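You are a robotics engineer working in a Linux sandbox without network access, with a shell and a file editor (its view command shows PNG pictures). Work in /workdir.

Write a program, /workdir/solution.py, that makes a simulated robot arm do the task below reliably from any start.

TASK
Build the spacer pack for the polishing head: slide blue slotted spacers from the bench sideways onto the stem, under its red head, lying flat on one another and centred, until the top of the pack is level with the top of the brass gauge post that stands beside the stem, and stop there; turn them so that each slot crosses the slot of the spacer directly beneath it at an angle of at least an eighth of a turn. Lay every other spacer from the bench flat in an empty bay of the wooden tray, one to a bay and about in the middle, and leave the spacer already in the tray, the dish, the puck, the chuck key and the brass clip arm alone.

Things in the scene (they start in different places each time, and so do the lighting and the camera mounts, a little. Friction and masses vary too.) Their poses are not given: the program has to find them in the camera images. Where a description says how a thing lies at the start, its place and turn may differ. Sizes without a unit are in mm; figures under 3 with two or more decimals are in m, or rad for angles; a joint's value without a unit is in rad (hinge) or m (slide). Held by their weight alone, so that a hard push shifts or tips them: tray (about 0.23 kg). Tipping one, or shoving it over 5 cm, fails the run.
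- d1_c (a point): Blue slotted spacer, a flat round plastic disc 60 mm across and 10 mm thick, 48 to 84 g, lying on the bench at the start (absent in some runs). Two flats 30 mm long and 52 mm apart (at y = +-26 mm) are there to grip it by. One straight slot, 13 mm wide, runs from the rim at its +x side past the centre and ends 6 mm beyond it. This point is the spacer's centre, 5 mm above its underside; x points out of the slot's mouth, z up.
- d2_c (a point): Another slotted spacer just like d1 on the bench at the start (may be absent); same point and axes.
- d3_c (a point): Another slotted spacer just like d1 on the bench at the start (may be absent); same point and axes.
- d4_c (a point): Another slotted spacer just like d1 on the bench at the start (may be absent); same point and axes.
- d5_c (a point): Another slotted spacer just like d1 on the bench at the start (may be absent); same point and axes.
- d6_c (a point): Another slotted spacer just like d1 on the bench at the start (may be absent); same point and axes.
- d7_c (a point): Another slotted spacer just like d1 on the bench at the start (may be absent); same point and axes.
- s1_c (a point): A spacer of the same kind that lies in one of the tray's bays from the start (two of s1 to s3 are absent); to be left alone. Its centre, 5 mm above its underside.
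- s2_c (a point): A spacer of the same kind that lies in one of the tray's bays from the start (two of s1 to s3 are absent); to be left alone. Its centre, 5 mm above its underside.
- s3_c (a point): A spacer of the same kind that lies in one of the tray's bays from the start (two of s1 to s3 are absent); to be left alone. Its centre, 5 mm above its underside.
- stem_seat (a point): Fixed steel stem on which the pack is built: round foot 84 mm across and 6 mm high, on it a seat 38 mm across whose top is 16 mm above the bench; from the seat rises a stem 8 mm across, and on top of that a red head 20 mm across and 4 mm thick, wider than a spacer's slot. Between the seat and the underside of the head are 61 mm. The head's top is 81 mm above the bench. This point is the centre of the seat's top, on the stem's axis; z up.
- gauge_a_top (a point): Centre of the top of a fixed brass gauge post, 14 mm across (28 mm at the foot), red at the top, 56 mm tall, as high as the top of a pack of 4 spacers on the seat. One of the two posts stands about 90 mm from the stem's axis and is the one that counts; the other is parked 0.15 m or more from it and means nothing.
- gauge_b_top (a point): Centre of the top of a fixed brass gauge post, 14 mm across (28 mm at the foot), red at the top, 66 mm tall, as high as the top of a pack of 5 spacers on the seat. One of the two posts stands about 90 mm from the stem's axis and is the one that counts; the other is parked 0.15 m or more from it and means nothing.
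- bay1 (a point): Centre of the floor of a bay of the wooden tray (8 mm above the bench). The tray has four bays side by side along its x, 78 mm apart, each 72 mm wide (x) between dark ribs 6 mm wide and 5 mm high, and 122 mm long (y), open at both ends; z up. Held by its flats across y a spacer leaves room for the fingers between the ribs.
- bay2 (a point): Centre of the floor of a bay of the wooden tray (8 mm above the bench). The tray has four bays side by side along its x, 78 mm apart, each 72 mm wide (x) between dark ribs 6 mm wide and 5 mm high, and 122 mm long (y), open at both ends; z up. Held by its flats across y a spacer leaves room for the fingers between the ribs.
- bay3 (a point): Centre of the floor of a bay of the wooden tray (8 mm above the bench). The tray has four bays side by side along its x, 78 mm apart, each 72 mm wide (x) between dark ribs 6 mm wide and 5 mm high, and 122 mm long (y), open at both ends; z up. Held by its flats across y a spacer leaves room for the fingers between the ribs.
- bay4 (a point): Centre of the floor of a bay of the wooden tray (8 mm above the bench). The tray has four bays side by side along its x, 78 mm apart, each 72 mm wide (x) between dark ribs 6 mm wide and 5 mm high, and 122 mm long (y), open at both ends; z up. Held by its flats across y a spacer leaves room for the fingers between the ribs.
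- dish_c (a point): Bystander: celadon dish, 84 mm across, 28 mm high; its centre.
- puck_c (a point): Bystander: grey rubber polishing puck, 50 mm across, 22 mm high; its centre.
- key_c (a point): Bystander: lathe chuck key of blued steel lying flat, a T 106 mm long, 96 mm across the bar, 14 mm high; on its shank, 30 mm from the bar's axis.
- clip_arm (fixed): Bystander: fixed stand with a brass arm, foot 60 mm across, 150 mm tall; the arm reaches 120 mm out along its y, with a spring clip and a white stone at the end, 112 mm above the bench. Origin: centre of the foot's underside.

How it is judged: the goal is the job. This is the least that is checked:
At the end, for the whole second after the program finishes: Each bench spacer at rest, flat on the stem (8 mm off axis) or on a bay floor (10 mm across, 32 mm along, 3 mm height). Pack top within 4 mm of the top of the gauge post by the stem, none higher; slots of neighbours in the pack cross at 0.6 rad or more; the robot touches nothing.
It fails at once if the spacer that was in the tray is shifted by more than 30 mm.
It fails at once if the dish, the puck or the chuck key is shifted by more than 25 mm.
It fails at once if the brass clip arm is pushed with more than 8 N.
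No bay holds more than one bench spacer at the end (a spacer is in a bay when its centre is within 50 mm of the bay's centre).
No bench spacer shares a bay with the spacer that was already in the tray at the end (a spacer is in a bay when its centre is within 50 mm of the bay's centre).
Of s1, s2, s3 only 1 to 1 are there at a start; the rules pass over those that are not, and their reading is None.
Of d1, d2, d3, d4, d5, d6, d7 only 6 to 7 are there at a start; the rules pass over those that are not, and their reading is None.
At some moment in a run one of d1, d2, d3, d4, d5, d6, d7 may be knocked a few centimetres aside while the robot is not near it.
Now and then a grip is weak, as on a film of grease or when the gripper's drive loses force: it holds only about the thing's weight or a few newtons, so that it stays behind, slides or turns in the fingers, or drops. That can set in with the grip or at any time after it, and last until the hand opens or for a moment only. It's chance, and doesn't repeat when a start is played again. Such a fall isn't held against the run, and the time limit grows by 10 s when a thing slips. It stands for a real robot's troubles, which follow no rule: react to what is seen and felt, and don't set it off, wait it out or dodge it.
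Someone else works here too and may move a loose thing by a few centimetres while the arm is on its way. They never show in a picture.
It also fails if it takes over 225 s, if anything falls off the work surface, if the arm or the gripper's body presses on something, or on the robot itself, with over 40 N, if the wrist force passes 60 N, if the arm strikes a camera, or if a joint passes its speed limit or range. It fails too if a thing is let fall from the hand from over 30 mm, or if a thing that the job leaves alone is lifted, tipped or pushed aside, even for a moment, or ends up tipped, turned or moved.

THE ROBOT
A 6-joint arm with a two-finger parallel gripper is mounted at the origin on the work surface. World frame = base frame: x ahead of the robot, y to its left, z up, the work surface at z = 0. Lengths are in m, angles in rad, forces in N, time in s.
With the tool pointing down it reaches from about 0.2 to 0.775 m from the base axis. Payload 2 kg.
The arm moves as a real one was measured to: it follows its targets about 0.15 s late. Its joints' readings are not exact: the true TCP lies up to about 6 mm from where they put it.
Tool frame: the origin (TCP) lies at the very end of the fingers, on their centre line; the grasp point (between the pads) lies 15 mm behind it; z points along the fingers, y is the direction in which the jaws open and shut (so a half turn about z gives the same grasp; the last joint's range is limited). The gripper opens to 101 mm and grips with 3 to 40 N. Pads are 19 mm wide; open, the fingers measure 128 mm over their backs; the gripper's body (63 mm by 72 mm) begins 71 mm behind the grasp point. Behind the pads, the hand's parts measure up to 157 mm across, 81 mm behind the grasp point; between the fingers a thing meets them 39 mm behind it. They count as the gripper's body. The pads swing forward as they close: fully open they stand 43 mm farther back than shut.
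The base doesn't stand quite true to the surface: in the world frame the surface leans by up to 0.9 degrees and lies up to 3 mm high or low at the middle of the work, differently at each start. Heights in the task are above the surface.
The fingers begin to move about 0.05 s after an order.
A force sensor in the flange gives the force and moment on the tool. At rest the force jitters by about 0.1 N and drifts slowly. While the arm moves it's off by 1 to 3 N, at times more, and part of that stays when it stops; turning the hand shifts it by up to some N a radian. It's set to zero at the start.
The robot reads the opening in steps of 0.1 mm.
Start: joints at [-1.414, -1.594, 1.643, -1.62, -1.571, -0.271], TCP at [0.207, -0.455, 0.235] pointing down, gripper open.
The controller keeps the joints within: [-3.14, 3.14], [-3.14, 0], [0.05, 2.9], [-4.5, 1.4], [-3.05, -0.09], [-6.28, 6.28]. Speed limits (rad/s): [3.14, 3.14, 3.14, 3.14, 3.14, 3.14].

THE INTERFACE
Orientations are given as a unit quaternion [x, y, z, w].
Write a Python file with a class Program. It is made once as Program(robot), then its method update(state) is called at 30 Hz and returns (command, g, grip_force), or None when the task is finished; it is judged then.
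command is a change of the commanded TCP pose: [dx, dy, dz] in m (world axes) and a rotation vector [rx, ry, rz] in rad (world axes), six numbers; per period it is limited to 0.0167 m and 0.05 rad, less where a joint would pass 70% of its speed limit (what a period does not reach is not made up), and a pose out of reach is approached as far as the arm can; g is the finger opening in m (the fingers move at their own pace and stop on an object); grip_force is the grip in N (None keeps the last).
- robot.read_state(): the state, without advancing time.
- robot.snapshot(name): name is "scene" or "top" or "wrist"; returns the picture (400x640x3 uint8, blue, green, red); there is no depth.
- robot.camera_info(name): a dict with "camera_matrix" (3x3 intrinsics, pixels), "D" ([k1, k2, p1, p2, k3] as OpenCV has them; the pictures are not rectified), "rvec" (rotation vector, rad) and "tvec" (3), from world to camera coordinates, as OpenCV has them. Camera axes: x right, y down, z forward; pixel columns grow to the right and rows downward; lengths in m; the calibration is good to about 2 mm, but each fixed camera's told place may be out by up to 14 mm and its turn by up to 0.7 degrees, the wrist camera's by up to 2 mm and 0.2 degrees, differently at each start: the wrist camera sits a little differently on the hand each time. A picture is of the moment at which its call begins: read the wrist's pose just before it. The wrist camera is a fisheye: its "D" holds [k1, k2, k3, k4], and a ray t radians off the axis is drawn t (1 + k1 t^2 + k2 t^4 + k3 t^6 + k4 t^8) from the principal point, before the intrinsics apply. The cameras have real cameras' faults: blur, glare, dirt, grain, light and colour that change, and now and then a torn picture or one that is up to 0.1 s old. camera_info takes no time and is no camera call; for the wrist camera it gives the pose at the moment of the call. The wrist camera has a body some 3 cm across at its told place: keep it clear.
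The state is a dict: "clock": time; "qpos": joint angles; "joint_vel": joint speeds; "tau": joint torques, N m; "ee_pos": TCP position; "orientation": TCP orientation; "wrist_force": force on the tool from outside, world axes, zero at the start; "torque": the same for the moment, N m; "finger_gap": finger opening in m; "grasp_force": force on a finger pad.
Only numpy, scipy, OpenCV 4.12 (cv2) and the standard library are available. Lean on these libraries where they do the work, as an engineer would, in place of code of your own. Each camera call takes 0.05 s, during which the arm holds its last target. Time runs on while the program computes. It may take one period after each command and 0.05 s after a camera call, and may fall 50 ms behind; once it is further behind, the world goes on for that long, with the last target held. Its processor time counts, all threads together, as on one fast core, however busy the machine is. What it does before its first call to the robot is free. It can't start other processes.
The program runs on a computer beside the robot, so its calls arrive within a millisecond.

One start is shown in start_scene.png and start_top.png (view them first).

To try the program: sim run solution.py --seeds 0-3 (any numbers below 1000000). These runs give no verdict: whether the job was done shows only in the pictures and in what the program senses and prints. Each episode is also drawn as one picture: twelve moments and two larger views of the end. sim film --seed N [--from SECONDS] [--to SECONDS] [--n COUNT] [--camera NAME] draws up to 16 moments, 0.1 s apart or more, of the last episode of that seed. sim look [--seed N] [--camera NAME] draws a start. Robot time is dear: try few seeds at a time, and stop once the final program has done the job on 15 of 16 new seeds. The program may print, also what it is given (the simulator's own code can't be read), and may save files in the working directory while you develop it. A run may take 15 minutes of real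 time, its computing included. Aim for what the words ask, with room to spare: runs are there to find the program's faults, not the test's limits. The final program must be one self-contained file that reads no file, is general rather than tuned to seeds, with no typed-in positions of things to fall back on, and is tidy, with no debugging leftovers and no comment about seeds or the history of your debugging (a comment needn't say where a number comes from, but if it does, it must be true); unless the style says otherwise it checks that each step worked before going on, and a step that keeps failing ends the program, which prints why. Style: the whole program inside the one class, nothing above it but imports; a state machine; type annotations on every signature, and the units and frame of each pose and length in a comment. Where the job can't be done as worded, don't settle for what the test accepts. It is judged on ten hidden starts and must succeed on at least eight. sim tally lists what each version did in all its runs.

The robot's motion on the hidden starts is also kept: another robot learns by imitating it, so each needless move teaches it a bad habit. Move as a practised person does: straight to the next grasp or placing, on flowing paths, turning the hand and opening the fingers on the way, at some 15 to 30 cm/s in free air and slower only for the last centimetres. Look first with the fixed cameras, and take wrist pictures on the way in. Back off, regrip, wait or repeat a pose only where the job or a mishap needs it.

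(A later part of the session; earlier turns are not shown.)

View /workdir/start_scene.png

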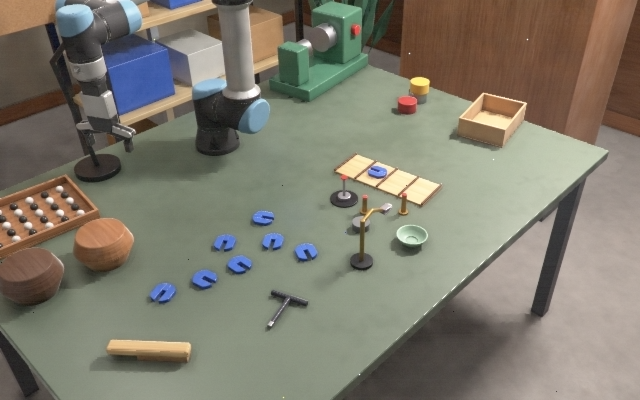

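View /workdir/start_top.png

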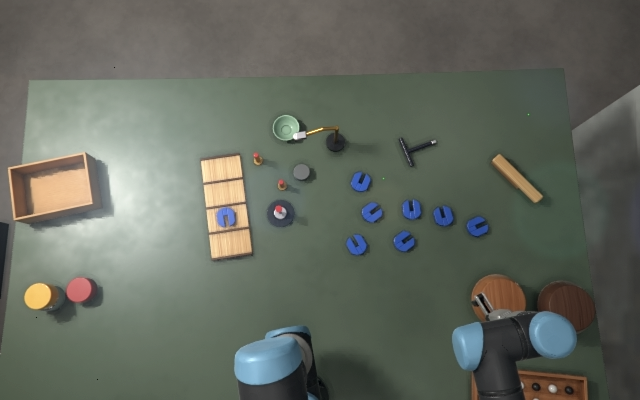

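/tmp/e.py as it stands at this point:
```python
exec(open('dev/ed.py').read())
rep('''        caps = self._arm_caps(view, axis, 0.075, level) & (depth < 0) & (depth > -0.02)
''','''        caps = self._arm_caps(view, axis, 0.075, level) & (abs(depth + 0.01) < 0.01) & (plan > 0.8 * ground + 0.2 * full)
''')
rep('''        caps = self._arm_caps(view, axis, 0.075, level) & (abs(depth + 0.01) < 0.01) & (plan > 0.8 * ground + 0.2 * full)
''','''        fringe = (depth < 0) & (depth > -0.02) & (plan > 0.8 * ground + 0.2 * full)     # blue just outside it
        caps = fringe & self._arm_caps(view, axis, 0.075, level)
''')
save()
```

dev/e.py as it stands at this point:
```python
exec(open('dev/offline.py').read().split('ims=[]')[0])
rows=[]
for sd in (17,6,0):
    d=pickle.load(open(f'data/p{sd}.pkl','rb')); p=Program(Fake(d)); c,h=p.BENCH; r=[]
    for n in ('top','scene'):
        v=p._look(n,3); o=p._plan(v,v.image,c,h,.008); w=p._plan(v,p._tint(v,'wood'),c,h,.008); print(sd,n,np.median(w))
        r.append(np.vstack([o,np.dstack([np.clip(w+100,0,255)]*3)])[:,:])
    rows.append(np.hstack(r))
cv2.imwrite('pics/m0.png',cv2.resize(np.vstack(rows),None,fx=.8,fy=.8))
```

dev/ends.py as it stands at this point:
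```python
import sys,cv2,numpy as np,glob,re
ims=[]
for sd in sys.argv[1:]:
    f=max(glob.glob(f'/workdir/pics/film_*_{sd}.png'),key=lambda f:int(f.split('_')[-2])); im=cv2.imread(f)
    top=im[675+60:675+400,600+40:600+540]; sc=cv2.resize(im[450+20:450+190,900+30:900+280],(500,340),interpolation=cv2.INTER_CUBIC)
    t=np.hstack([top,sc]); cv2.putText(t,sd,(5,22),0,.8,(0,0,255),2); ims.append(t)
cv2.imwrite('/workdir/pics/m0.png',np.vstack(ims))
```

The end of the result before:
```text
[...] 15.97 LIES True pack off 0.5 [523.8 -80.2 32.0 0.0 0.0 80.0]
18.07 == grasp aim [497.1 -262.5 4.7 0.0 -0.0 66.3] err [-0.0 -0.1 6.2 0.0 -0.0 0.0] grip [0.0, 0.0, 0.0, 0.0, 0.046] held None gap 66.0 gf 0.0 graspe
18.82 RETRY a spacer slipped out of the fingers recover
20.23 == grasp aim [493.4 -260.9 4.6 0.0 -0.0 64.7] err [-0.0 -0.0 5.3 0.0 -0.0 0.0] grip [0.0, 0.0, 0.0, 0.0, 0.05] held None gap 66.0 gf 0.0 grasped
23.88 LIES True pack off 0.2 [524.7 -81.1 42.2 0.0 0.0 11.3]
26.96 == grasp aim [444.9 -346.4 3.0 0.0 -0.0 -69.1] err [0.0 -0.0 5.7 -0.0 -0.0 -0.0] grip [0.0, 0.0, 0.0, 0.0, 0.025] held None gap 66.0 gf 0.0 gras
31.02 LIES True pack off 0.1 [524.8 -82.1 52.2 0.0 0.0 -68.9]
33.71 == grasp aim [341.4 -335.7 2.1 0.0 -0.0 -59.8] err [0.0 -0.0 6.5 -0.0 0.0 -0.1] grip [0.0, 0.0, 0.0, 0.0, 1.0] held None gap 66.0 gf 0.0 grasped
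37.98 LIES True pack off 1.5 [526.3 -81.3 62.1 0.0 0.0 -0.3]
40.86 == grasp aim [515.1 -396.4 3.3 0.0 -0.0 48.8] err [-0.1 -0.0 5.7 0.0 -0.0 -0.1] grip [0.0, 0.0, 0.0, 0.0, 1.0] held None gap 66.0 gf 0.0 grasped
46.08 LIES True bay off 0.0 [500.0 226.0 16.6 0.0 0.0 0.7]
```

```bash
cd /workdir && grep -E "BULGE|LIES|RETRY" data/r208.txt | cut -c1-90
```

View /workdir/pics/film_78_208.png

```text
9.68 LIES True pack off 0.9 [517.2 95.5 25.3 0.0 0.0 30.0]
11.71 BULGE #27 top 1 30 1.4
15.28 LIES True pack off 0.5 [514.7 98.6 35.3 0.0 0.0 96.4]
18.16 BULGE #42 top 2 96 2.1
21.99 LIES True pack off 1.3 [517.6 94.8 45.4 0.0 0.0 16.5]
25.02 BULGE #60 top 3 96 1.6
29.31 LIES True pack off 0.7 [515.3 98.5 55.5 0.0 0.0 84.9]
37.46 LIES True bay off 0.4 [573.7 328.2 18.8 0.0 0.0 4.3]
44.67 LIES True pack off 0.5 [512.7 92.9 55.7 0.0 0.0 -75.2]
54.61 LIES True bay off 1.1 [337.8 311.0 19.4 0.0 0.0 3.7]
56.16 BULGE #122 top 4 -75 1.7
```

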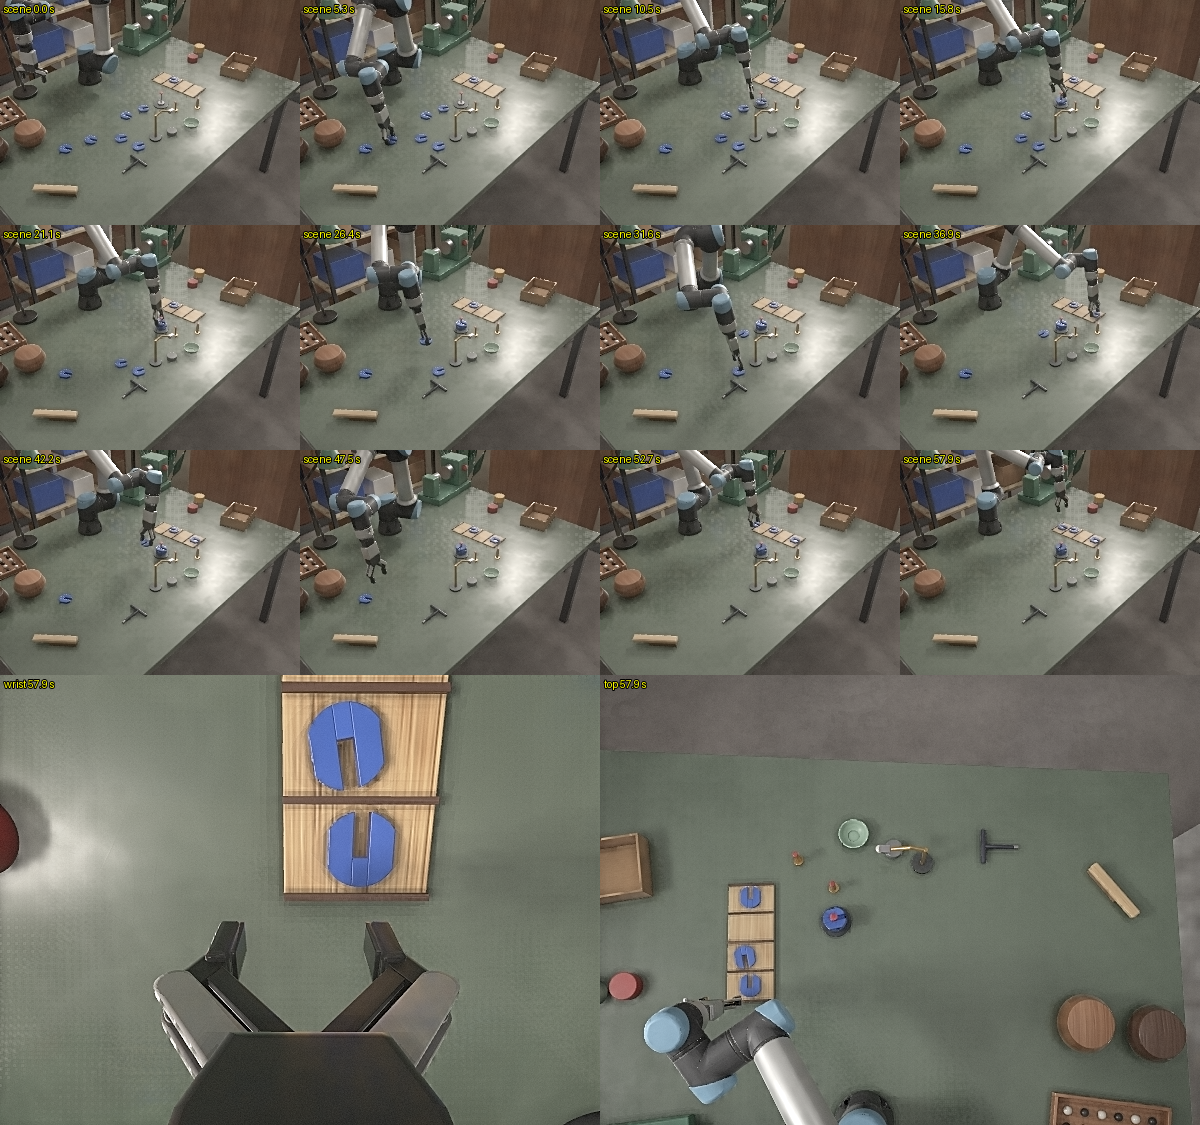

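```bash
cd /workdir && sed -n '/def _reach/,/def _thread/p' solution.py; sed -n '/def _obstacles/,/def _grip_pose/p' solution.py
```

```bash
cd /workdir && sed -n '/def _follow/,/def _creep_down/p' solution.py; sed -n '/def _find_clutter/,/def _fit(/p' solution.py; sed -n '/def _sight_spacer/,$p' solution.py
```

```text
    def _reach(self) -> Step:
        """Brings the open fingers round the target, following it in wrist pictures."""
        spacer, track = self.target, self._new_track()
        grip = self.grip = self._best_grip(spacer)
        self.opening = grip.opening
        self.head = self._new_track()

        def goal() -> np.ndarray:
            return self._grip_pose(spacer, grip)

        def watch(left: float) -> str:
            stale = 0.7 if left > 0.022 else 4.0    # s; close up the fingers may hide the spacer
            if (left > 0.004 or not self._sure(track, stale)) and self._picture_due(left, spacer.pose):
                view, before = self._look("wrist"), spacer.pose.copy()
                self._sight_stem(view)
                self._sight_spacer(view, spacer, track)
                jump = spacer.pose[:2] - before[:2]
                if not self.anchored and track.sightings:
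                    self.anchored = True
                    self._shift_map(jump, spacer)
                elif np.linalg.norm(jump) > 0.006 and left < min(0.045, 0.012 + 2 * np.linalg.norm(jump)):
                    return "moved"                  # this low, a sidestep could strike the spacer
                if abs(goal()[5] - end_yaw) > 0.5:
                    return "moved"
                if self._grip_room(spacer, grip, self._grip_obstacles(spacer)) < min(grip.room, 0.004) - 0.004:
                    return "crowded"
            if not self._sure(track, stale):
                return "wait"
            if spacer.bay >= 0 and self._in_its_bay(spacer):
                return "in place"
            return "creep" if left < (0.02 if grip.room < 0.002 else 0.006 * self._raised(spacer)) else "go"

        end_yaw = goal()[5]
        around = np.all(np.abs(goal() - self.aim) < (0.008, 0.008, 0.015, 0.05, 0.05, 0.15))
        outcome = yield from self._follow(self._short_route(goal) if around else self._route(goal, 0.08), watch, 0.025)
        if spacer.rumoured:
            self._settle_rumour(spacer, bool(track.sightings))
        if outcome == "in place":
            spacer.place, spacer.fallen = "bay", False
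            return "choose"
        if outcome == "moved":
            return self._retry("the spacer has moved", "reach")
        if outcome == "crowded":
            return self._retry("something has come too close to the spacer", "choose")
        if outcome != "arrived":
            spacer.misses += 1
            return self._retry(f"reaching for a spacer: {outcome}", "search")
        known = self._bench(spacer.pose)[1] < self.KNOWN
        return "grasp" if known and not spacer.misses and not self._raised(spacer) else "feel"

    def _feel(self) -> Step:
        """Finds by touch the height of what the target lies on, where sight alone is not enough."""
        spacer, raised = self.target, self._raised(self.target)
        heel = self._heel(self.opening, self.aim[4])
        deepest = spacer.pose[2] - self.THICK / 2 - (0.007 + self._dip(spacer) if raised else 0.012) - heel
        if (yield from self._creep_down(deepest, self.CREEP["fingers"])):
            level = self.trail[-1][2] + heel
            spacer.pose[2] = min(level + self.THICK / 2, spacer.pose[2] + 0.002 if raised else np.inf)
            self.grip.sounding = None if raised else np.r_[1.0, spacer.pose[:2] - self.BENCH[0], level]
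            self._halt(np.r_[self.aim[:2], level + self.SOLE - self._heel(self.grip.width, self.aim[4]), self.aim[3:]])
        elif raised:
            self.aim = self._grip_pose(spacer, self.grip) - (0.001 + self._dip(spacer)) * self.UP
        else:
            return self._retry("the bench is not where it was seen", "search")
        return "grasp"

    def _grasp(self) -> Step:
        """Shuts the fingers, unless the pack needs mending first, and checks the hold by its width."""
        spacer, grip = self.target, self.grip
        mended = self.failures["the pack has been disturbed", id(spacer)]
        if self.job == "pack" and self.pack and not mended and not any(s.fallen for s in self.spacers):
            mend = self._check_pack(["top"])
            if mend in ("square", "choose"):
                return self._retry("the pack has been disturbed", mend)
        yield from self._settle(0.0015)
        self.opening = grip.width - self.SQUEEZE
        began, gap, zero = self.now["clock"], np.inf, self.force_zero[2]
        while self.now["clock"] < began + (0.2 if gap - self.now["finger_gap"] < 0.0002 else 1.0):
            gap = self.now["finger_gap"]
            if self.now["wrist_force"][2] - zero > self.BUMP:       # the pads swing onto the bench
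                self._halt(self.aim + 0.0004 * self.UP)
            yield
        gap = self.now["finger_gap"]
        if self._empty():
            spacer.misses += 1
            return self._retry("the fingers caught nothing", "recover")
        drags = self.failures["a spacer leans", id(spacer)]                 # glare can feign a slight lean
        leaning = self._dip(spacer) > 0.003 * (1 + drags + (self.job != "pack"))
        shallow = gap < grip.width - (0.0016 if grip.plain else 0.0026)     # pads sink further over an edge
        spacer.pose[3:] = 0, 0, self.trail[-1][5] - grip.turn               # the pads have squared it
        self.held = self._pose(np.linalg.inv(self._matrix(self.trail[-1])) @ self._matrix(spacer.pose))
        self.held[1] = np.median(self.asides or [0.0])
        self.grasped = Record(gap=gap, pose=spacer.pose.copy(), held=self.held.copy(),
                              shaken=self._raised(spacer), askew=0)
        spacer.place, spacer.bay = "hand", -1
        if leaning or shallow:
            spacer.misses += shallow
            return self._retry("a spacer leans" if leaning else "the fingers did not get a full hold", "drag")
        if grip.sounding is not None:               # a full hold shows that it was the bench that was felt
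            self.soundings.append(grip.sounding)
        if gap > grip.width + 0.002 or (self.job == "pack" and not grip.plain):
            return self._retry("a spacer is not held squarely", "set_aside")
        return "thread" if self.job == "pack" else "stow"

    def _thread(self) -> Step:
    def _obstacles(self, but: Record | None = None) -> np.ndarray:
        """Known things as upright cylinders: rows of [x, y, radius, world z of bottom and top]."""
        pile = self.SEAT + len(self.pack) * self.THICK
        things = [(self.stem, 0.010, 0, self.HEAD), (self.stem, 0.042, 0, 0.006), (self.clip_arm[0], 0.03, 0, 0.012),
                  (self.stem, self.RADIUS if self.pack else 0.019, 0, pile),
                  (self._bays(self.tray)[self.taken_bay], 0.04, 0, self.BAY_FLOOR + self.THICK)]
        for post in (self.post, self.parked):
            things += [(post, 0.007, 0, max(self.POSTS.values())), (post, 0.014, 0, self.POST_FOOT)]
        things += [(point, *piece[1:]) for point, piece in zip(self.clip_arm, self.CLIP_ARM)]
        rows = [(*at[:2], radius, *(self._bench(at)[0] + np.array(heights))) for at, radius, *heights in things]
        rows += [(*s.pose[:2], self.RADIUS, -1.0, s.pose[2] + self.THICK / 2) for s in self.spacers
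                 if s.place in ("bench", "bay") and s is not but]
        return np.array(rows)

    def _room(self, places: np.ndarray) -> np.ndarray:
        """How far each [x, y] is from the nearest thing but the target, or from the end of the arm's reach."""
        things = self._obstacles(self.target)
        things = np.vstack([things[things[:, 3] < 0.05, :3], np.c_[self.clutter, np.zeros(len(self.clutter))]])
        tray = [(self._in_tray_frame(place) - self.TRAY_HALF).max() for place in places]
        reach = 0.28 - abs(np.linalg.norm(places, axis=1) - 0.5)
        return np.min([(cdist(places, things[:, :2]) - things[:, 2]).min(1), tray, reach], axis=0)

    def _rescan(self, views: list[Record], lost: Record | None = None) -> None:
        """Brings the map up to date with the fixed cameras' views; a lost spacer may be anywhere."""
        self.spacers = [spacer for spacer in self.spacers if not spacer.rumoured]
        found = [self._lying_spacers(view) for view in views]
        seen = self._merge(found)
        known = [spacer for spacer in self.spacers if spacer.place != "pack"]
        reaches = [1.0 if spacer is lost else 0.04 if spacer.place == "hand" else 0.12 for spacer in known]
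        pairs = self._pair([spacer.pose for spacer in known], seen, reaches)
        for index, match in pairs.items():
            spacer, off = known[index], np.linalg.norm(seen[match][:2] - known[index].pose[:2])
            astray = spacer.place == "bay" and np.any(self._in_tray_frame(seen[match], spacer.bay) > (0.017, 0.021))
            if astray or (spacer.place == "bench" and off > 0.018):
                print(f"a spacer lies {off:.3f} m from where it was")
                spacer.fallen |= spacer.place == "bay"
                spacer.pose, spacer.place = seen[match], "bench"
        for match in set(range(len(seen))) - set(pairs.values()):
            place = seen[match][:2]
            twice = all(len(rows) and cdist([place], rows[:, :2]).min() < 0.03 for rows in found)
            if twice or np.linalg.norm(place - self.stem[:2]) < 0.16:
                self._rumour(seen[match])

    def _rumour(self, pose: np.ndarray) -> bool:
        """Notes a spacer that has turned up, unless a close look there has shown none before."""
        if any(np.linalg.norm(pose[:2] - place) < 0.02 for place in self.refuted):
            return False
        print("one more spacer seems to lie on the bench")
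        self.spacers.append(self._new_spacer(pose, True))
        return True

    def _settle_rumour(self, spacer: Record, seen: bool) -> None:
        """Takes note of whether the wrist camera saw a rumoured spacer; one by the stem is the pack's."""
        spacer.rumoured = not seen
        if not seen:
            self.refuted.append(spacer.pose[:2])
        elif self.pack and np.linalg.norm(spacer.pose[:2] - self.stem[:2]) < 0.16:
            print("the top spacer has come off the pack")
            lost, self.job = self.pack.pop(), "pack"
            self.spacers = [other for other in self.spacers if other is not lost]

    def _lying_spacers(self, view: Record) -> np.ndarray:
        """Poses of the spacers that a fixed camera shows, but for those to be left alone."""
        poses = self._find_spacers(view, *self.BENCH, self.THICK)
        for pose in poses:
            floor = self.BAY_FLOOR * self._over_tray(pose, 0.02)
            pose[:2] += (view.eye[:2] - pose[:2]) * floor / view.eye[2]
            pose[2] += self._bench(pose)[0] + floor
        own = [pose for pose in poses if self._in_taken_bay(pose)]
        if own and self.resident is not None:       # the tray's own spacer shows the camera's error there
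            error = own[0][:2] - self.tray[:2] - self._matrix(self.tray)[:2, :2] @ self.resident
            poses[[self._over_tray(pose, 0.04) for pose in poses], :2] -= error
        return poses[[not self._left_alone(view, pose) for pose in poses]]

    def _left_alone(self, view: Record, pose: np.ndarray) -> bool:
        """Whether what looks like a spacer at this pose is the tray's own spacer or the pack."""
        if self._in_taken_bay(pose):
            return True
        top = np.r_[self.stem[:2], self._pack_level(len(self.pack))]
        shadow = view.eye + (top - view.eye) * (pose[2] - view.eye[2]) / (top[2] - view.eye[2])
        return bool(cdist([pose[:2]], np.linspace(top[:2], shadow[:2], 5)).min() < 0.022)

    @staticmethod
    def _pair(places: list, seen: list, reaches: list) -> dict[int, int]:
        """Pairs known places with seen poses by index, none farther apart than the place's reach."""
        if not len(places) or not len(seen):
            return {}
        apart = cdist([place[:2] for place in places], [pose[:2] for pose in seen])
        gain = (apart < np.array(reaches)[:, None]) / (apart + 0.01)
        return {int(row): int(column) for row, column in zip(*linear_sum_assignment(-gain)) if gain[row, column]}

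    # ------------------------------------------------------------------ planning

    @staticmethod
    def _pad_setback(opening: float) -> float:
        """How far the fingers' ends stand behind the TCP at an opening (55 mm swinging links)."""
        shut = 0.058
        return 0.055 * float(np.cos(shut) - np.cos(np.arcsin(np.sin(shut) + opening / 0.11)))

    def _heel(self, opening: float, pitch: float) -> float:
        """The height of the fingers' lowest corner over the grip frame's origin, with that frame pitched."""
        tip = self.tool[:3, 3] - self._pad_setback(opening) * self.tool[:3, 2]
        return float(np.cos(pitch) * tip[2] - np.sin(pitch) * tip[0] - self.PAD * np.sin(self.LEAN - pitch))

    def _hand(self, opening: float, loaded: bool = False) -> np.ndarray:
        """The hand as upright cylinders: rows of [x, y, z (grip frame), radius, half height]."""
        half, back = opening / 2, self._pad_setback(opening)
        side = [(x, half + 0.006, back + 0.005, 0.007, 0.005) for x in (0.004, -0.004)]         # pads
        side += [(0, half + 0.009, back + 0.022, 0.011, 0.012), (0, half + 0.016, back + 0.047, 0.014, 0.012),
                 (0, 0.022, 0.075, 0.018, 0.012)]                                               # links
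        side += [(x, 0.019, z, 0.018, 0.012) for x in (0.015, -0.015) for z in (0.098, 0.122, 0.146, 0.17)]  # body
        parts = [(x, sign * y, -z, *size) for x, y, z, *size in side for sign in (1, -1)]
        parts = np.array(parts + [(x, 0, -0.173, 0.022, 0.02) for x in (0.055, 0.098)])         # camera
        parts[:, :3] = parts[:, :3] @ self.tool[:3, :3].T + self.tool[:3, 3]                    # from the tool frame
        return np.vstack([parts, (0, 0, 0, self.RADIUS, self.THICK / 2)]) if loaded else parts

    @staticmethod
    def _clearance(poses: np.ndarray, hand: np.ndarray, obstacles: np.ndarray) -> np.ndarray:
        """The least gap between the hand and the obstacles at each of some poses of the grip frame."""
        obstacles = obstacles[cdist(obstacles[:, :2], poses[:, :2]).min(1) < 0.15]
        turns = Rotation.from_euler("xyz", poses[:, 3:]).as_matrix()
        parts = (poses[:, None, :3] + hand[:, :3] @ turns.transpose(0, 2, 1)).reshape(-1, 3)
        radius, half = np.tile(hand[:, 3:].T, len(poses))[..., None]
        beside = cdist(parts[:, :2], obstacles[:, :2]) - obstacles[:, 2] - radius
        over = np.maximum(parts[:, 2:] - obstacles[:, 4], obstacles[:, 3] - parts[:, 2:]) - half
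        return np.maximum(beside, over).reshape(len(poses), -1).min(1, initial=1.0)

    def _best_grip(self, spacer: Record) -> Record:
        """The plainest grip that leaves room for the hand.

        A grip may be narrower, moved along the flats, shallower, leaning further back (under the
        clip arm) or turned so that it takes the spacer across its rim.
        """
        obstacles, best = self._grip_obstacles(spacer), Record(cost=np.inf)
        for price, turn, lean, spread, along, rise in self.grips:
            if price >= best.cost:
                break
            width = 2 * self.RADIUS if turn else self.FLATS
            grip = Record(plain=not (turn or lean), turn=turn, lean=lean, along=along, rise=rise, width=width,
                          opening=width + spread + (0.01 if self._dip(spacer) > 0.006 else 0.0), sounding=None)
            grip.room = self._grip_room(spacer, grip, obstacles)
            grip.cost = price + 200 * max(0.004 - grip.room, 0)
            if grip.cost < best.cost:
                best = grip
        return best

    def _grip_obstacles(self, spacer: Record) -> np.ndarray:
        """The obstacles to gripping a spacer; one that has left its home may lie by other things too."""
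        obstacles = self._obstacles(spacer)
        if np.linalg.norm(spacer.pose[:2] - spacer.home[:2]) > 0.012:
            near = self.clutter[np.linalg.norm(self.clutter - spacer.pose[:2], axis=1) < 0.08]
            top = self._bench(spacer.pose)[0] + 0.03
            obstacles = np.vstack([obstacles, *((*spot, 0.002, -1.0, top) for spot in near)])
        obstacles[:, 4] -= 0.003                    # the fingers may pass closer above than beside
        return obstacles

    def _grip_room(self, spacer: Record, grip: Record, obstacles: np.ndarray) -> float:
        """The least gap between hand and obstacles while the hand comes down on a spacer and shuts."""
        pose = self._grip_pose(spacer, grip) - self._dip(spacer) * self.UP
        way_in = np.array([self._lifted(pose, height) for height in (0, 0.01, 0.03, 0.05)])
        return float(min(self._clearance(way_in, self._hand(grip.opening), obstacles).min(),
                         self._clearance(pose[None], self._hand(grip.width), obstacles)[0]))

    def _grip_pose(self, spacer: Record, grip: Record) -> np.ndarray:
```

```text
    def _follow(self, course: Callable[[], np.ndarray], watch: Callable[[float], str], gate: float = 0.0) -> Step:
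        """Runs along a course; returns "arrived" or what stopped it.

        `watch` is given the way still to go. It answers "go", "creep", "wait" (stay at least
        `gate` before the end) or a reason to stop.
        """
        mark, speed, waited = 0.0, 0.0, 0.0
        while True:
            curve = course()
            arc, marks = self._arc(curve), np.arange(len(curve))
            gone = float(np.interp(mark, marks, arc))
            left = arc[-1] - gone
            if left < 1e-5:
                return "arrived"
            if self._dropped():
                return "dropped"
            if np.linalg.norm(self.now["wrist_force"] - self.force_zero) > self.BUMP:
                self._halt(self.trail[0])
                yield from self._pause(0.4)
                return "blocked"
            verdict = watch(left)
            if verdict not in ("go", "creep", "wait"):
                return verdict
            free = max(left - gate, 0.0) if verdict == "wait" else left
            waited = waited + self.period if free < 0.001 else 0.0
            if waited > 1.5:
                return "not seen clearly"
            speed = min(speed + self.ACCELERATION * self.period, np.interp(left, *self.SPEEDS),
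                        np.sqrt(2 * self.ACCELERATION * free), self.CREEP["fingers"] if verdict == "creep" else np.inf)
            advance = min(speed * self.period, free) if self.behind < 0.02 else 0.0     # else the arm catches up first
            mark = float(np.interp(gone + advance, arc, marks))
            self.aim = np.array([np.interp(mark, marks, column) for column in curve.T])
            yield

    def _creep_down(self, deepest: float, speed: float) -> Generator[None, None, bool]:
    def _find_clutter(self, view: Record) -> np.ndarray:
        """Rows of [x, y] where something other than bench, spacers, stem or tray shows from above."""
        cell = 0.006
        plan = self._plan(view, cv2.blur(view.image, (3, 3)), *self.BENCH, 0.015, cell) + 1
        ground = cv2.medianBlur(plan.clip(1, 255).astype(np.uint8), 35).astype(np.float32)
        light = plan.sum(2) / ground.sum(2)
        hue = np.abs(plan / plan.sum(2, keepdims=True) - ground / ground.sum(2, keepdims=True)).sum(2)
        odd = ndimage.binary_opening((hue > 0.04) | (light > 1.3) | (light < 0.55), np.ones((2, 2)))
        spots = self.BENCH[0] + cell * (np.argwhere(odd) - np.array(odd.shape) // 2)
        spacers = cdist(spots, [spacer.pose[:2] for spacer in self.spacers]).min(1)
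        fixtures = cdist(spots, [self.stem[:2], *self._bays(self.tray)]) - (0.055, 0.085, 0.085, 0.085, 0.085)
        apart = (spacers > 0.045) & (fixtures.min(1) > 0)
        odd[odd.nonzero()] = apart
        patches = ndimage.label(odd)[0][odd]
        sharp = cv2.morphologyEx(np.log(plan), cv2.MORPH_GRADIENT, np.ones((3, 3))).max(2)[odd] > 0.2
        return spots[apart][np.bincount(patches, sharp)[patches] > 4]       # a patch of light has no sharp edge

    def _pack_outline(self, view: Record, axis: np.ndarray, half: float, z: float) -> np.ndarray:
        """A plan at world z about the axis [x, y]: how deep each cell lies in a sound pack's picture."""
        x, y = self._cells(half, self.CELL)
        depth = np.full(x.shape, -1.0)
        for (index, spacer), face in product(enumerate(self.pack), (-0.5, 0.5)):
            scale = (view.eye[2] - self._pack_level(index) - face * self.THICK) / (view.eye[2] - z)
            there = scale * (x + 1j * y) + (1 - scale) * complex(*(view.eye[:2] - axis))
            there *= np.exp(-1j * spacer.pose[5])
            depth = np.maximum(depth, np.minimum(self.RADIUS - abs(there), self.FLATS / 2 - abs(there.imag)))
        return depth

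    def _pack_bulge(self, view: Record) -> tuple[float, float] | None:
        """The slot yaw of the spacer that sticks out farthest behind the pack in a fixed camera's
        picture, and by how much; None if the pack is hidden. The head marks the axis."""
        red = self._plan(view, self._tint(view, "red"), self.stem, (0.04, 0.04), self.stem[2] - 0.002)
        axis, strength = self._peak(self._spot(red, 0.008), self.stem)
        level = self._pack_level(len(self.pack) // 2)
        plan = self._plan(view, self._tint(view, "blue"), axis, (0.075, 0.075), level)
        depth = self._pack_outline(view, axis, 0.075, level)
        ground, full = np.median(plan[depth < -0.01]), np.percentile(plan[depth > 0.003], 60)
        fringe = (depth < 0) & (depth > -0.02) & (plan > 0.8 * ground + 0.2 * full)     # blue just outside it
        caps = fringe & self._arm_caps(view, axis, 0.075, level)
        if strength < 0.3 or full < ground + 20 or caps.sum() > 15:
            return None

        def extent(blue: np.ndarray) -> np.ndarray:
            """How far it is blue without a break, each 5 degrees from world y towards x."""
            rays = cv2.warpPolar(np.float32(np.maximum(blue.clip(0, 1), depth > 0.009)), (30, 72), (30, 30), 30,
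                                 cv2.INTER_LINEAR + cv2.WARP_FILL_OUTLIERS)
            return self.CELL * np.minimum.accumulate(rays, axis=1).sum(1)

        excess = extent(2 * (plan - ground) / (full - ground) - 0.4) - extent(depth / self.CELL + 0.5)
        if np.percentile(excess, 20) < -0.005:      # the arm covers part of it
            return None
        rears = [round((-np.pi / 2 - spacer.pose[5]) * 36 / np.pi) for spacer in self.pack]
        outs = [np.median(excess.take(range(rear - 3, rear + 4), mode="wrap")) for rear in rears]
        blur = np.clip(np.median(excess), -0.001, 0.002)        # m by which the whole outline seems too large
        return float(self.pack[int(np.argmax(outs))].pose[5]), float(max(outs) - blur)

    # ------------------------------------------------------------------ measuring with the wrist camera

    def _fit(self, view: Record, thing: str, guess: np.ndarray, spread: np.ndarray,
    def _sight_spacer(self, view: Record, spacer: Record, track: Record) -> None:
        """Updates a lying spacer's pose, and the places of its close neighbours, from a wrist picture."""
        seen = [pose for pose in self._spacers_near(view, spacer.pose, 0.12) if not self._left_alone(view, pose)]
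        others = [other.pose for other in self.spacers if other.place in ("bench", "bay") and other is not spacer]
        pairs = self._pair([spacer.pose, *others], seen, [0.09] * (1 + len(others)))
        match = pairs.pop(0, None)
        guesses = [spacer.pose * (1, 1, 1, spacer.fallen, spacer.fallen, 1)]
        if match is not None:
            guesses = [seen[match], seen[match] + (0, 0, 0, 0, 0, np.pi)] + guesses
        from_stem = np.linalg.norm(spacer.pose[:2] - self.stem[:2])
        least = 0.3 if track.sightings else 0.42    # share of the whole outline that must fit
        far = np.linalg.norm(view.eye - spacer.pose[:3]) > 0.3
        turned = 0.7 if track.sightings or far else 0.5     # that share, if the slot is to point elsewhere
        best, merit = None, 0.0
        for guess in guesses:
            fit = self._fit(view, "spacer", guess, self.ASKEW if spacer.fallen else self.FLAT)
            needed = turned if abs(self._wrap(fit.pose[5] - spacer.pose[5])) > 0.7 else least
            clear = fit.support > (0.56 if from_stem < 0.025 else 0.65)     # blue edges hardly show on the pack
            if clear and fit.support * fit.shown > max(merit, needed):
                best, merit = fit, fit.support * fit.shown
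            if merit > 0.8:
                break
        if best is not None:
            z, leeway = self._expected(best.pose, self.THICK / 2)
            raised = self._raised(Record(fallen=spacer.fallen, pose=best.pose))
            self._fuse(view, best, track, spacer.pose, (z, 0.02 if raised else leeway))
            for index, found in pairs.items() if match is not None and self._sure(track, 0.1) else ():
                beside = seen[found][:2] - seen[match][:2]
                if np.linalg.norm(beside) < 0.1 and not self._over_tray(seen[found]):
                    others[index - 1][:2] = spacer.pose[:2] + beside
        elif spacer.fallen and from_stem < 0.09 and not self._sure(track, 0.5):
            self._sight_leaning(view, spacer, track, others)

    def _sight_leaning(self, view: Record, spacer: Record, track: Record, others: list[np.ndarray]) -> None:
        """Places a spacer that leans on the pack or the seat roughly, by the blue that shows beside them."""
        level, half = self._bench(self.stem)[0] + 0.012, (0.11, 0.11)
        blue = self._plan(view, self._tint(view, "blue"), self.stem, half, level)
        beside = blue > np.median(blue) + max(0.4 * (blue.max() - np.median(blue)), 15)
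        beside &= self._plan(view, self.unhidden, self.stem, half, level) > 0.5
        beside &= self._pack_outline(view, self.stem[:2], half[0], level) < -0.004
        x, y = self._cells(half[0], self.CELL)
        for other in others:
            beside &= np.hypot(self.stem[0] + x - other[0], self.stem[1] + y - other[1]) > self.RADIUS + 0.005
        patches = cv2.morphologyEx(np.uint8(beside), cv2.MORPH_OPEN, np.ones((3, 3)))
        count, labels, stats, _ = cv2.connectedComponentsWithStats(patches)
        if count < 2 or stats[1:, cv2.CC_STAT_AREA].max() * self.CELL ** 2 < 0.0004:
            return
        cells = (x + 1j * y)[labels == 1 + stats[1:, cv2.CC_STAT_AREA].argmax()]
        far = np.percentile(abs(cells), 98)
        outward = np.exp(1j * np.angle(cells[abs(cells) > far - 0.03].mean()))
        if far > 0.056 and abs(cells).min() < 0.05:
            place = outward * max(far - 0.025, 0.042)
            pose = np.r_[self.stem[:2] + (place.real, place.imag), level + 0.008, 0, -0.5, np.angle(-outward)]
            rough = Record(pose=pose, covariance=np.diag([0.002, 0.002, 0.002, 0.05, 0.05, 0.1]) ** 2)
            self._fuse(view, rough, track, spacer.pose, (pose[2], 0.02))

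    def _sight_held(self, view: Record) -> None:
        """Updates the held spacer's place in the grip frame, and counts pictures that show it askew."""
        grip = self._matrix(view.grip)
        local = Record(**vars(view))
        local.turn, local.eye = view.turn @ grip[:3, :3], (view.eye - grip[:3, 3]) @ grip[:3, :3]
        if not self.grasped.shaken:
            fit = self._fit(local, "held", self.held, np.array([0.005, 0.005, 1e-4, 1e-3, 1e-3, 1e-3]), False)
            if fit.support > 0.6 and abs(fit.pose[0] - self.grasped.held[0]) < 0.003:
                self.asides.append(fit.pose[1])
                self.held[:2] = self.held[0] + 0.6 * (fit.pose[0] - self.held[0]), np.median(self.asides)
                self.grasped.askew = 0
                return
        fit = self._fit(local, "held", self.held, np.array([0.008, 0.001, 0.003, 1e-3, 0.2, 1e-3]), False)
        if fit.support > 0.6:
            self.held[[0, 2]] += 0.6 * (fit.pose - self.held)[[0, 2]]
            askew = np.any(np.abs(fit.pose - self.grasped.held)[[0, 2, 4]] > (0.01, 0.007, 0.2))
        else:
            askew = self.grasped.shaken
        self.grasped.askew = self.grasped.askew + 1 if askew else 0

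    def _sight_red(self, view: Record, thing: str, pose: np.ndarray, radius: float) -> Record | None:
        """Finds and fits a red top that is expected near a pose."""
        if not self._in_sight(view, pose[:3], radius):
            return None
        red = self._plan(view, self._tint(view, "red"), pose, (0.035, 0.035), pose[2])
        place, strength = self._peak(self._spot(red, radius), pose)
        if strength <= 0.2:
            return None
        fit = self._fit(view, thing, np.r_[place, pose[2], 0, 0, 0], np.array([0.005, 0.005, 0.01, 1e-3, 1e-3, 1e-3]))
        return fit if fit.support > 0.7 and fit.shown > 0.8 else None

    def _sight_stem(self, view: Record, aiming: bool = False) -> None:
        """Sights head and post. When `aiming` at the stem this updates the head's pose, and until
        a spacer is on, the map goes with it."""
        if len(self.post_heights) < 15 or self._pack_size() is None:
            self._sight_post(view)
        fit = self._sight_red(view, "head", self.stem, 0.010)
        if fit is None:
            return
        stem = self.stem.copy()
        self._fuse(view, fit, self.head, stem, self._expected(stem, self.HEAD))
        if aiming and self._sure(self.head, 0.1):
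            if not self.pack:
                self._shift_map(stem[:2] - self.stem[:2])
            self.stem[:3] = stem[:3]

    def _sight_post(self, view: Record) -> None:
        """Reads the post's height from how far its top is drawn beside its foot in a slanting view."""
        top = self._sight_red(view, "post", self.post, 0.007)
        if top is None:
            return
        slope = (top.pose[:2] - view.eye[:2]) / (view.eye[2] - top.pose[2])     # [dx, dy] per metre down
        ground = self._bench(self.post)[0]
        guess = np.r_[top.pose[:2], ground + self.POST_FOOT, 0, 0, 0]
        foot = self._fit(view, "foot", guess, np.array([0.006, 0.006, 1e-4, 1e-3, 1e-3, 1e-3]))
        if foot.support > 0.55 and foot.shown > 0.5 and np.linalg.norm(slope) > 0.3:
            self.post_heights.append(view.eye[2] - ground - (foot.pose[:2] - view.eye[:2]) @ slope / (slope @ slope))

    def _pack_size(self) -> int | None:
        """The number of spacers that the post asks for, or None while its height is unclear."""
        for count, height in self.POSTS.items():
            alike = np.abs(np.array(self.post_heights) - height) < 0.0045
            if alike.sum() >= 2 and alike.mean() > 0.6:
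                return count
        return None

    def _sight_tray(self, view: Record, floor: float, track: Record) -> None:
        """Updates the tray's pose from a wrist picture, given the world z of its floor."""
        yaws = self.tray[5] + np.array([-0.05, 0, 0.05])
        pose, match = self._find_tray([view], self.tray, (0.21, 0.16), yaws, floor - self.BAY_FLOOR, 2.0)
        if match > 0.35:
            fit = Record(pose=pose, covariance=np.diag([0.0015, 0.0015, 0.01, 0.01, 0.01, 0.03]) ** 2)
            self._fuse(view, fit, track, self.tray, (floor, 0.0005))

    def _lies_right(self, spacer: Record) -> bool:
        """Checks in wrist pictures that a spacer just let go is centred on its place.

        If they show nothing clearly, an undisturbed grip and a felt contact vouch for it.
        """
        right = not self.grasped.shaken
        for _ in range(2):
            view = self._look("wrist")
            guesses = [spacer.pose, *self._spacers_near(view, spacer.pose, 0.07)]
            fits = [self._fit(view, "spacer", guess, np.array([0.005, 0.005, 0.001, 1e-3, 1e-3, 0.05]), False)
                    for guess in guesses if np.linalg.norm(guess[:2] - spacer.pose[:2]) < 0.04]
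            best = fits[int(np.argmax([fit.support * fit.shown for fit in fits]))]
            if best.support * best.shown > 0.5:
                spacer.pose[:2] = best.pose[:2]
                right = bool(np.linalg.norm(best.pose[:2] - self.rest[:2]) < 0.0045)
            if right:
                break
        return right
```

```bash
cd /workdir && cat > /tmp/e.py <<'EOF'
exec(open('dev/ed.py').read())
between('''        if best is not None:
            z, leeway''','''    def _sight_leaning(''','''        if best is None:
            if spacer.fallen and from_stem < 0.09 and not self._sure(track, 0.5):
                self._sight_leaning(view, spacer, track, others)
            return
        z, leeway = self._expected(best.pose, self.THICK / 2)
        raised = self._raised(Record(fallen=spacer.fallen, pose=best.pose))
        self._fuse(view, best, track, spacer.pose, (z, 0.02 if raised else leeway))
        if match is not None and self._sure(track, 0.1):
            for index, found in pairs.items():
                beside = seen[found][:2] - seen[match][:2]
                if np.linalg.norm(beside) < 0.1 and not self._over_tray(seen[found]):
                    others[index - 1][:2] = spacer.pose[:2] + beside

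''')
rep('''        clip arm) or turned so that it takes the spacer across its rim.
''','''        clip arm) or turned so that it takes the spacer across its rim. Its "sounding" is for _feel to fill in.
''')
save()
EOF
python3 /tmp/e.py; awk 'length>120{print FNR": "$0}' solution.py; md5sum solution.py; sim run solution.py --seeds 1012-1015 && python3 dev/ends.py 1012 1013 1014 1015
```

View /workdir/pics/m0.png

```text
a6a55e832a2598cba85f180debb6865e  solution.py
seed 1012: ran (51.38 s, 0.33 s of it while the program computed)
  peaks (forces smoothed over 0.04 s; joint_speed as a share of its limit): {'wrist_N': 15.5, 'joint_speed': 0.36}; upsets: ['d4 knocked at 19.6 s']
  printed:
    13.5 s: a spacer slipped out of the fingers
    a spacer lies 0.046 m from where it was
    done: 5 on the stem, 1 in the tray
seed 1013: ran (63.93 s, 0.35 s of it while the program computed)
  peaks (forces smoothed over 0.04 s; joint_speed as a share of its limit): {'wrist_N': 12.69, 'joint_speed': 0.39}; upsets: ['d1 was moved 30 mm at 1.8 s', 'd2 knocked at 32.0 s']
  printed:
    a spacer lies 0.029 m from where it was
    42.8 s: a spacer slipped out of the fingers
    done: 5 on the stem, 2 in the tray
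seed 1014: ran (51.02 s, 0.3 s of it while the program computed)
  peaks (forces smoothed over 0.04 s; joint_speed as a share of its limit): {'wrist_N': 18.88, 'joint_speed': 0.44}; upsets: ['d6 knocked at 36.7 s']
  printed:
    done: 4 on the stem, 2 in the tray
seed 1015: ran (60.01 s, 0.34 s of it while the program computed)
  peaks (forces smoothed over 0.04 s; joint_speed as a share of its limit): {'wrist_N': 19.5, 'joint_speed': 0.46}; upsets: ['d1 was moved 29 mm at 2.7 s', 'd6 knocked at 34.6 s']
  printed:
    a spacer lies 0.029 m from where it was
    40.4 s: a spacer slipped out of the fingers
    done: 4 on the stem, 3 in the tray
seed 1012 drawn, picture: /workdir/pics/film_82_1012.png
seed 1013 drawn, picture: /workdir/pics/film_82_1013.png
seed 1014 drawn, picture: /workdir/pics/film_82_1014.png
seed 1015 drawn, picture: /workdir/pics/film_82_1015.png
4 run
```

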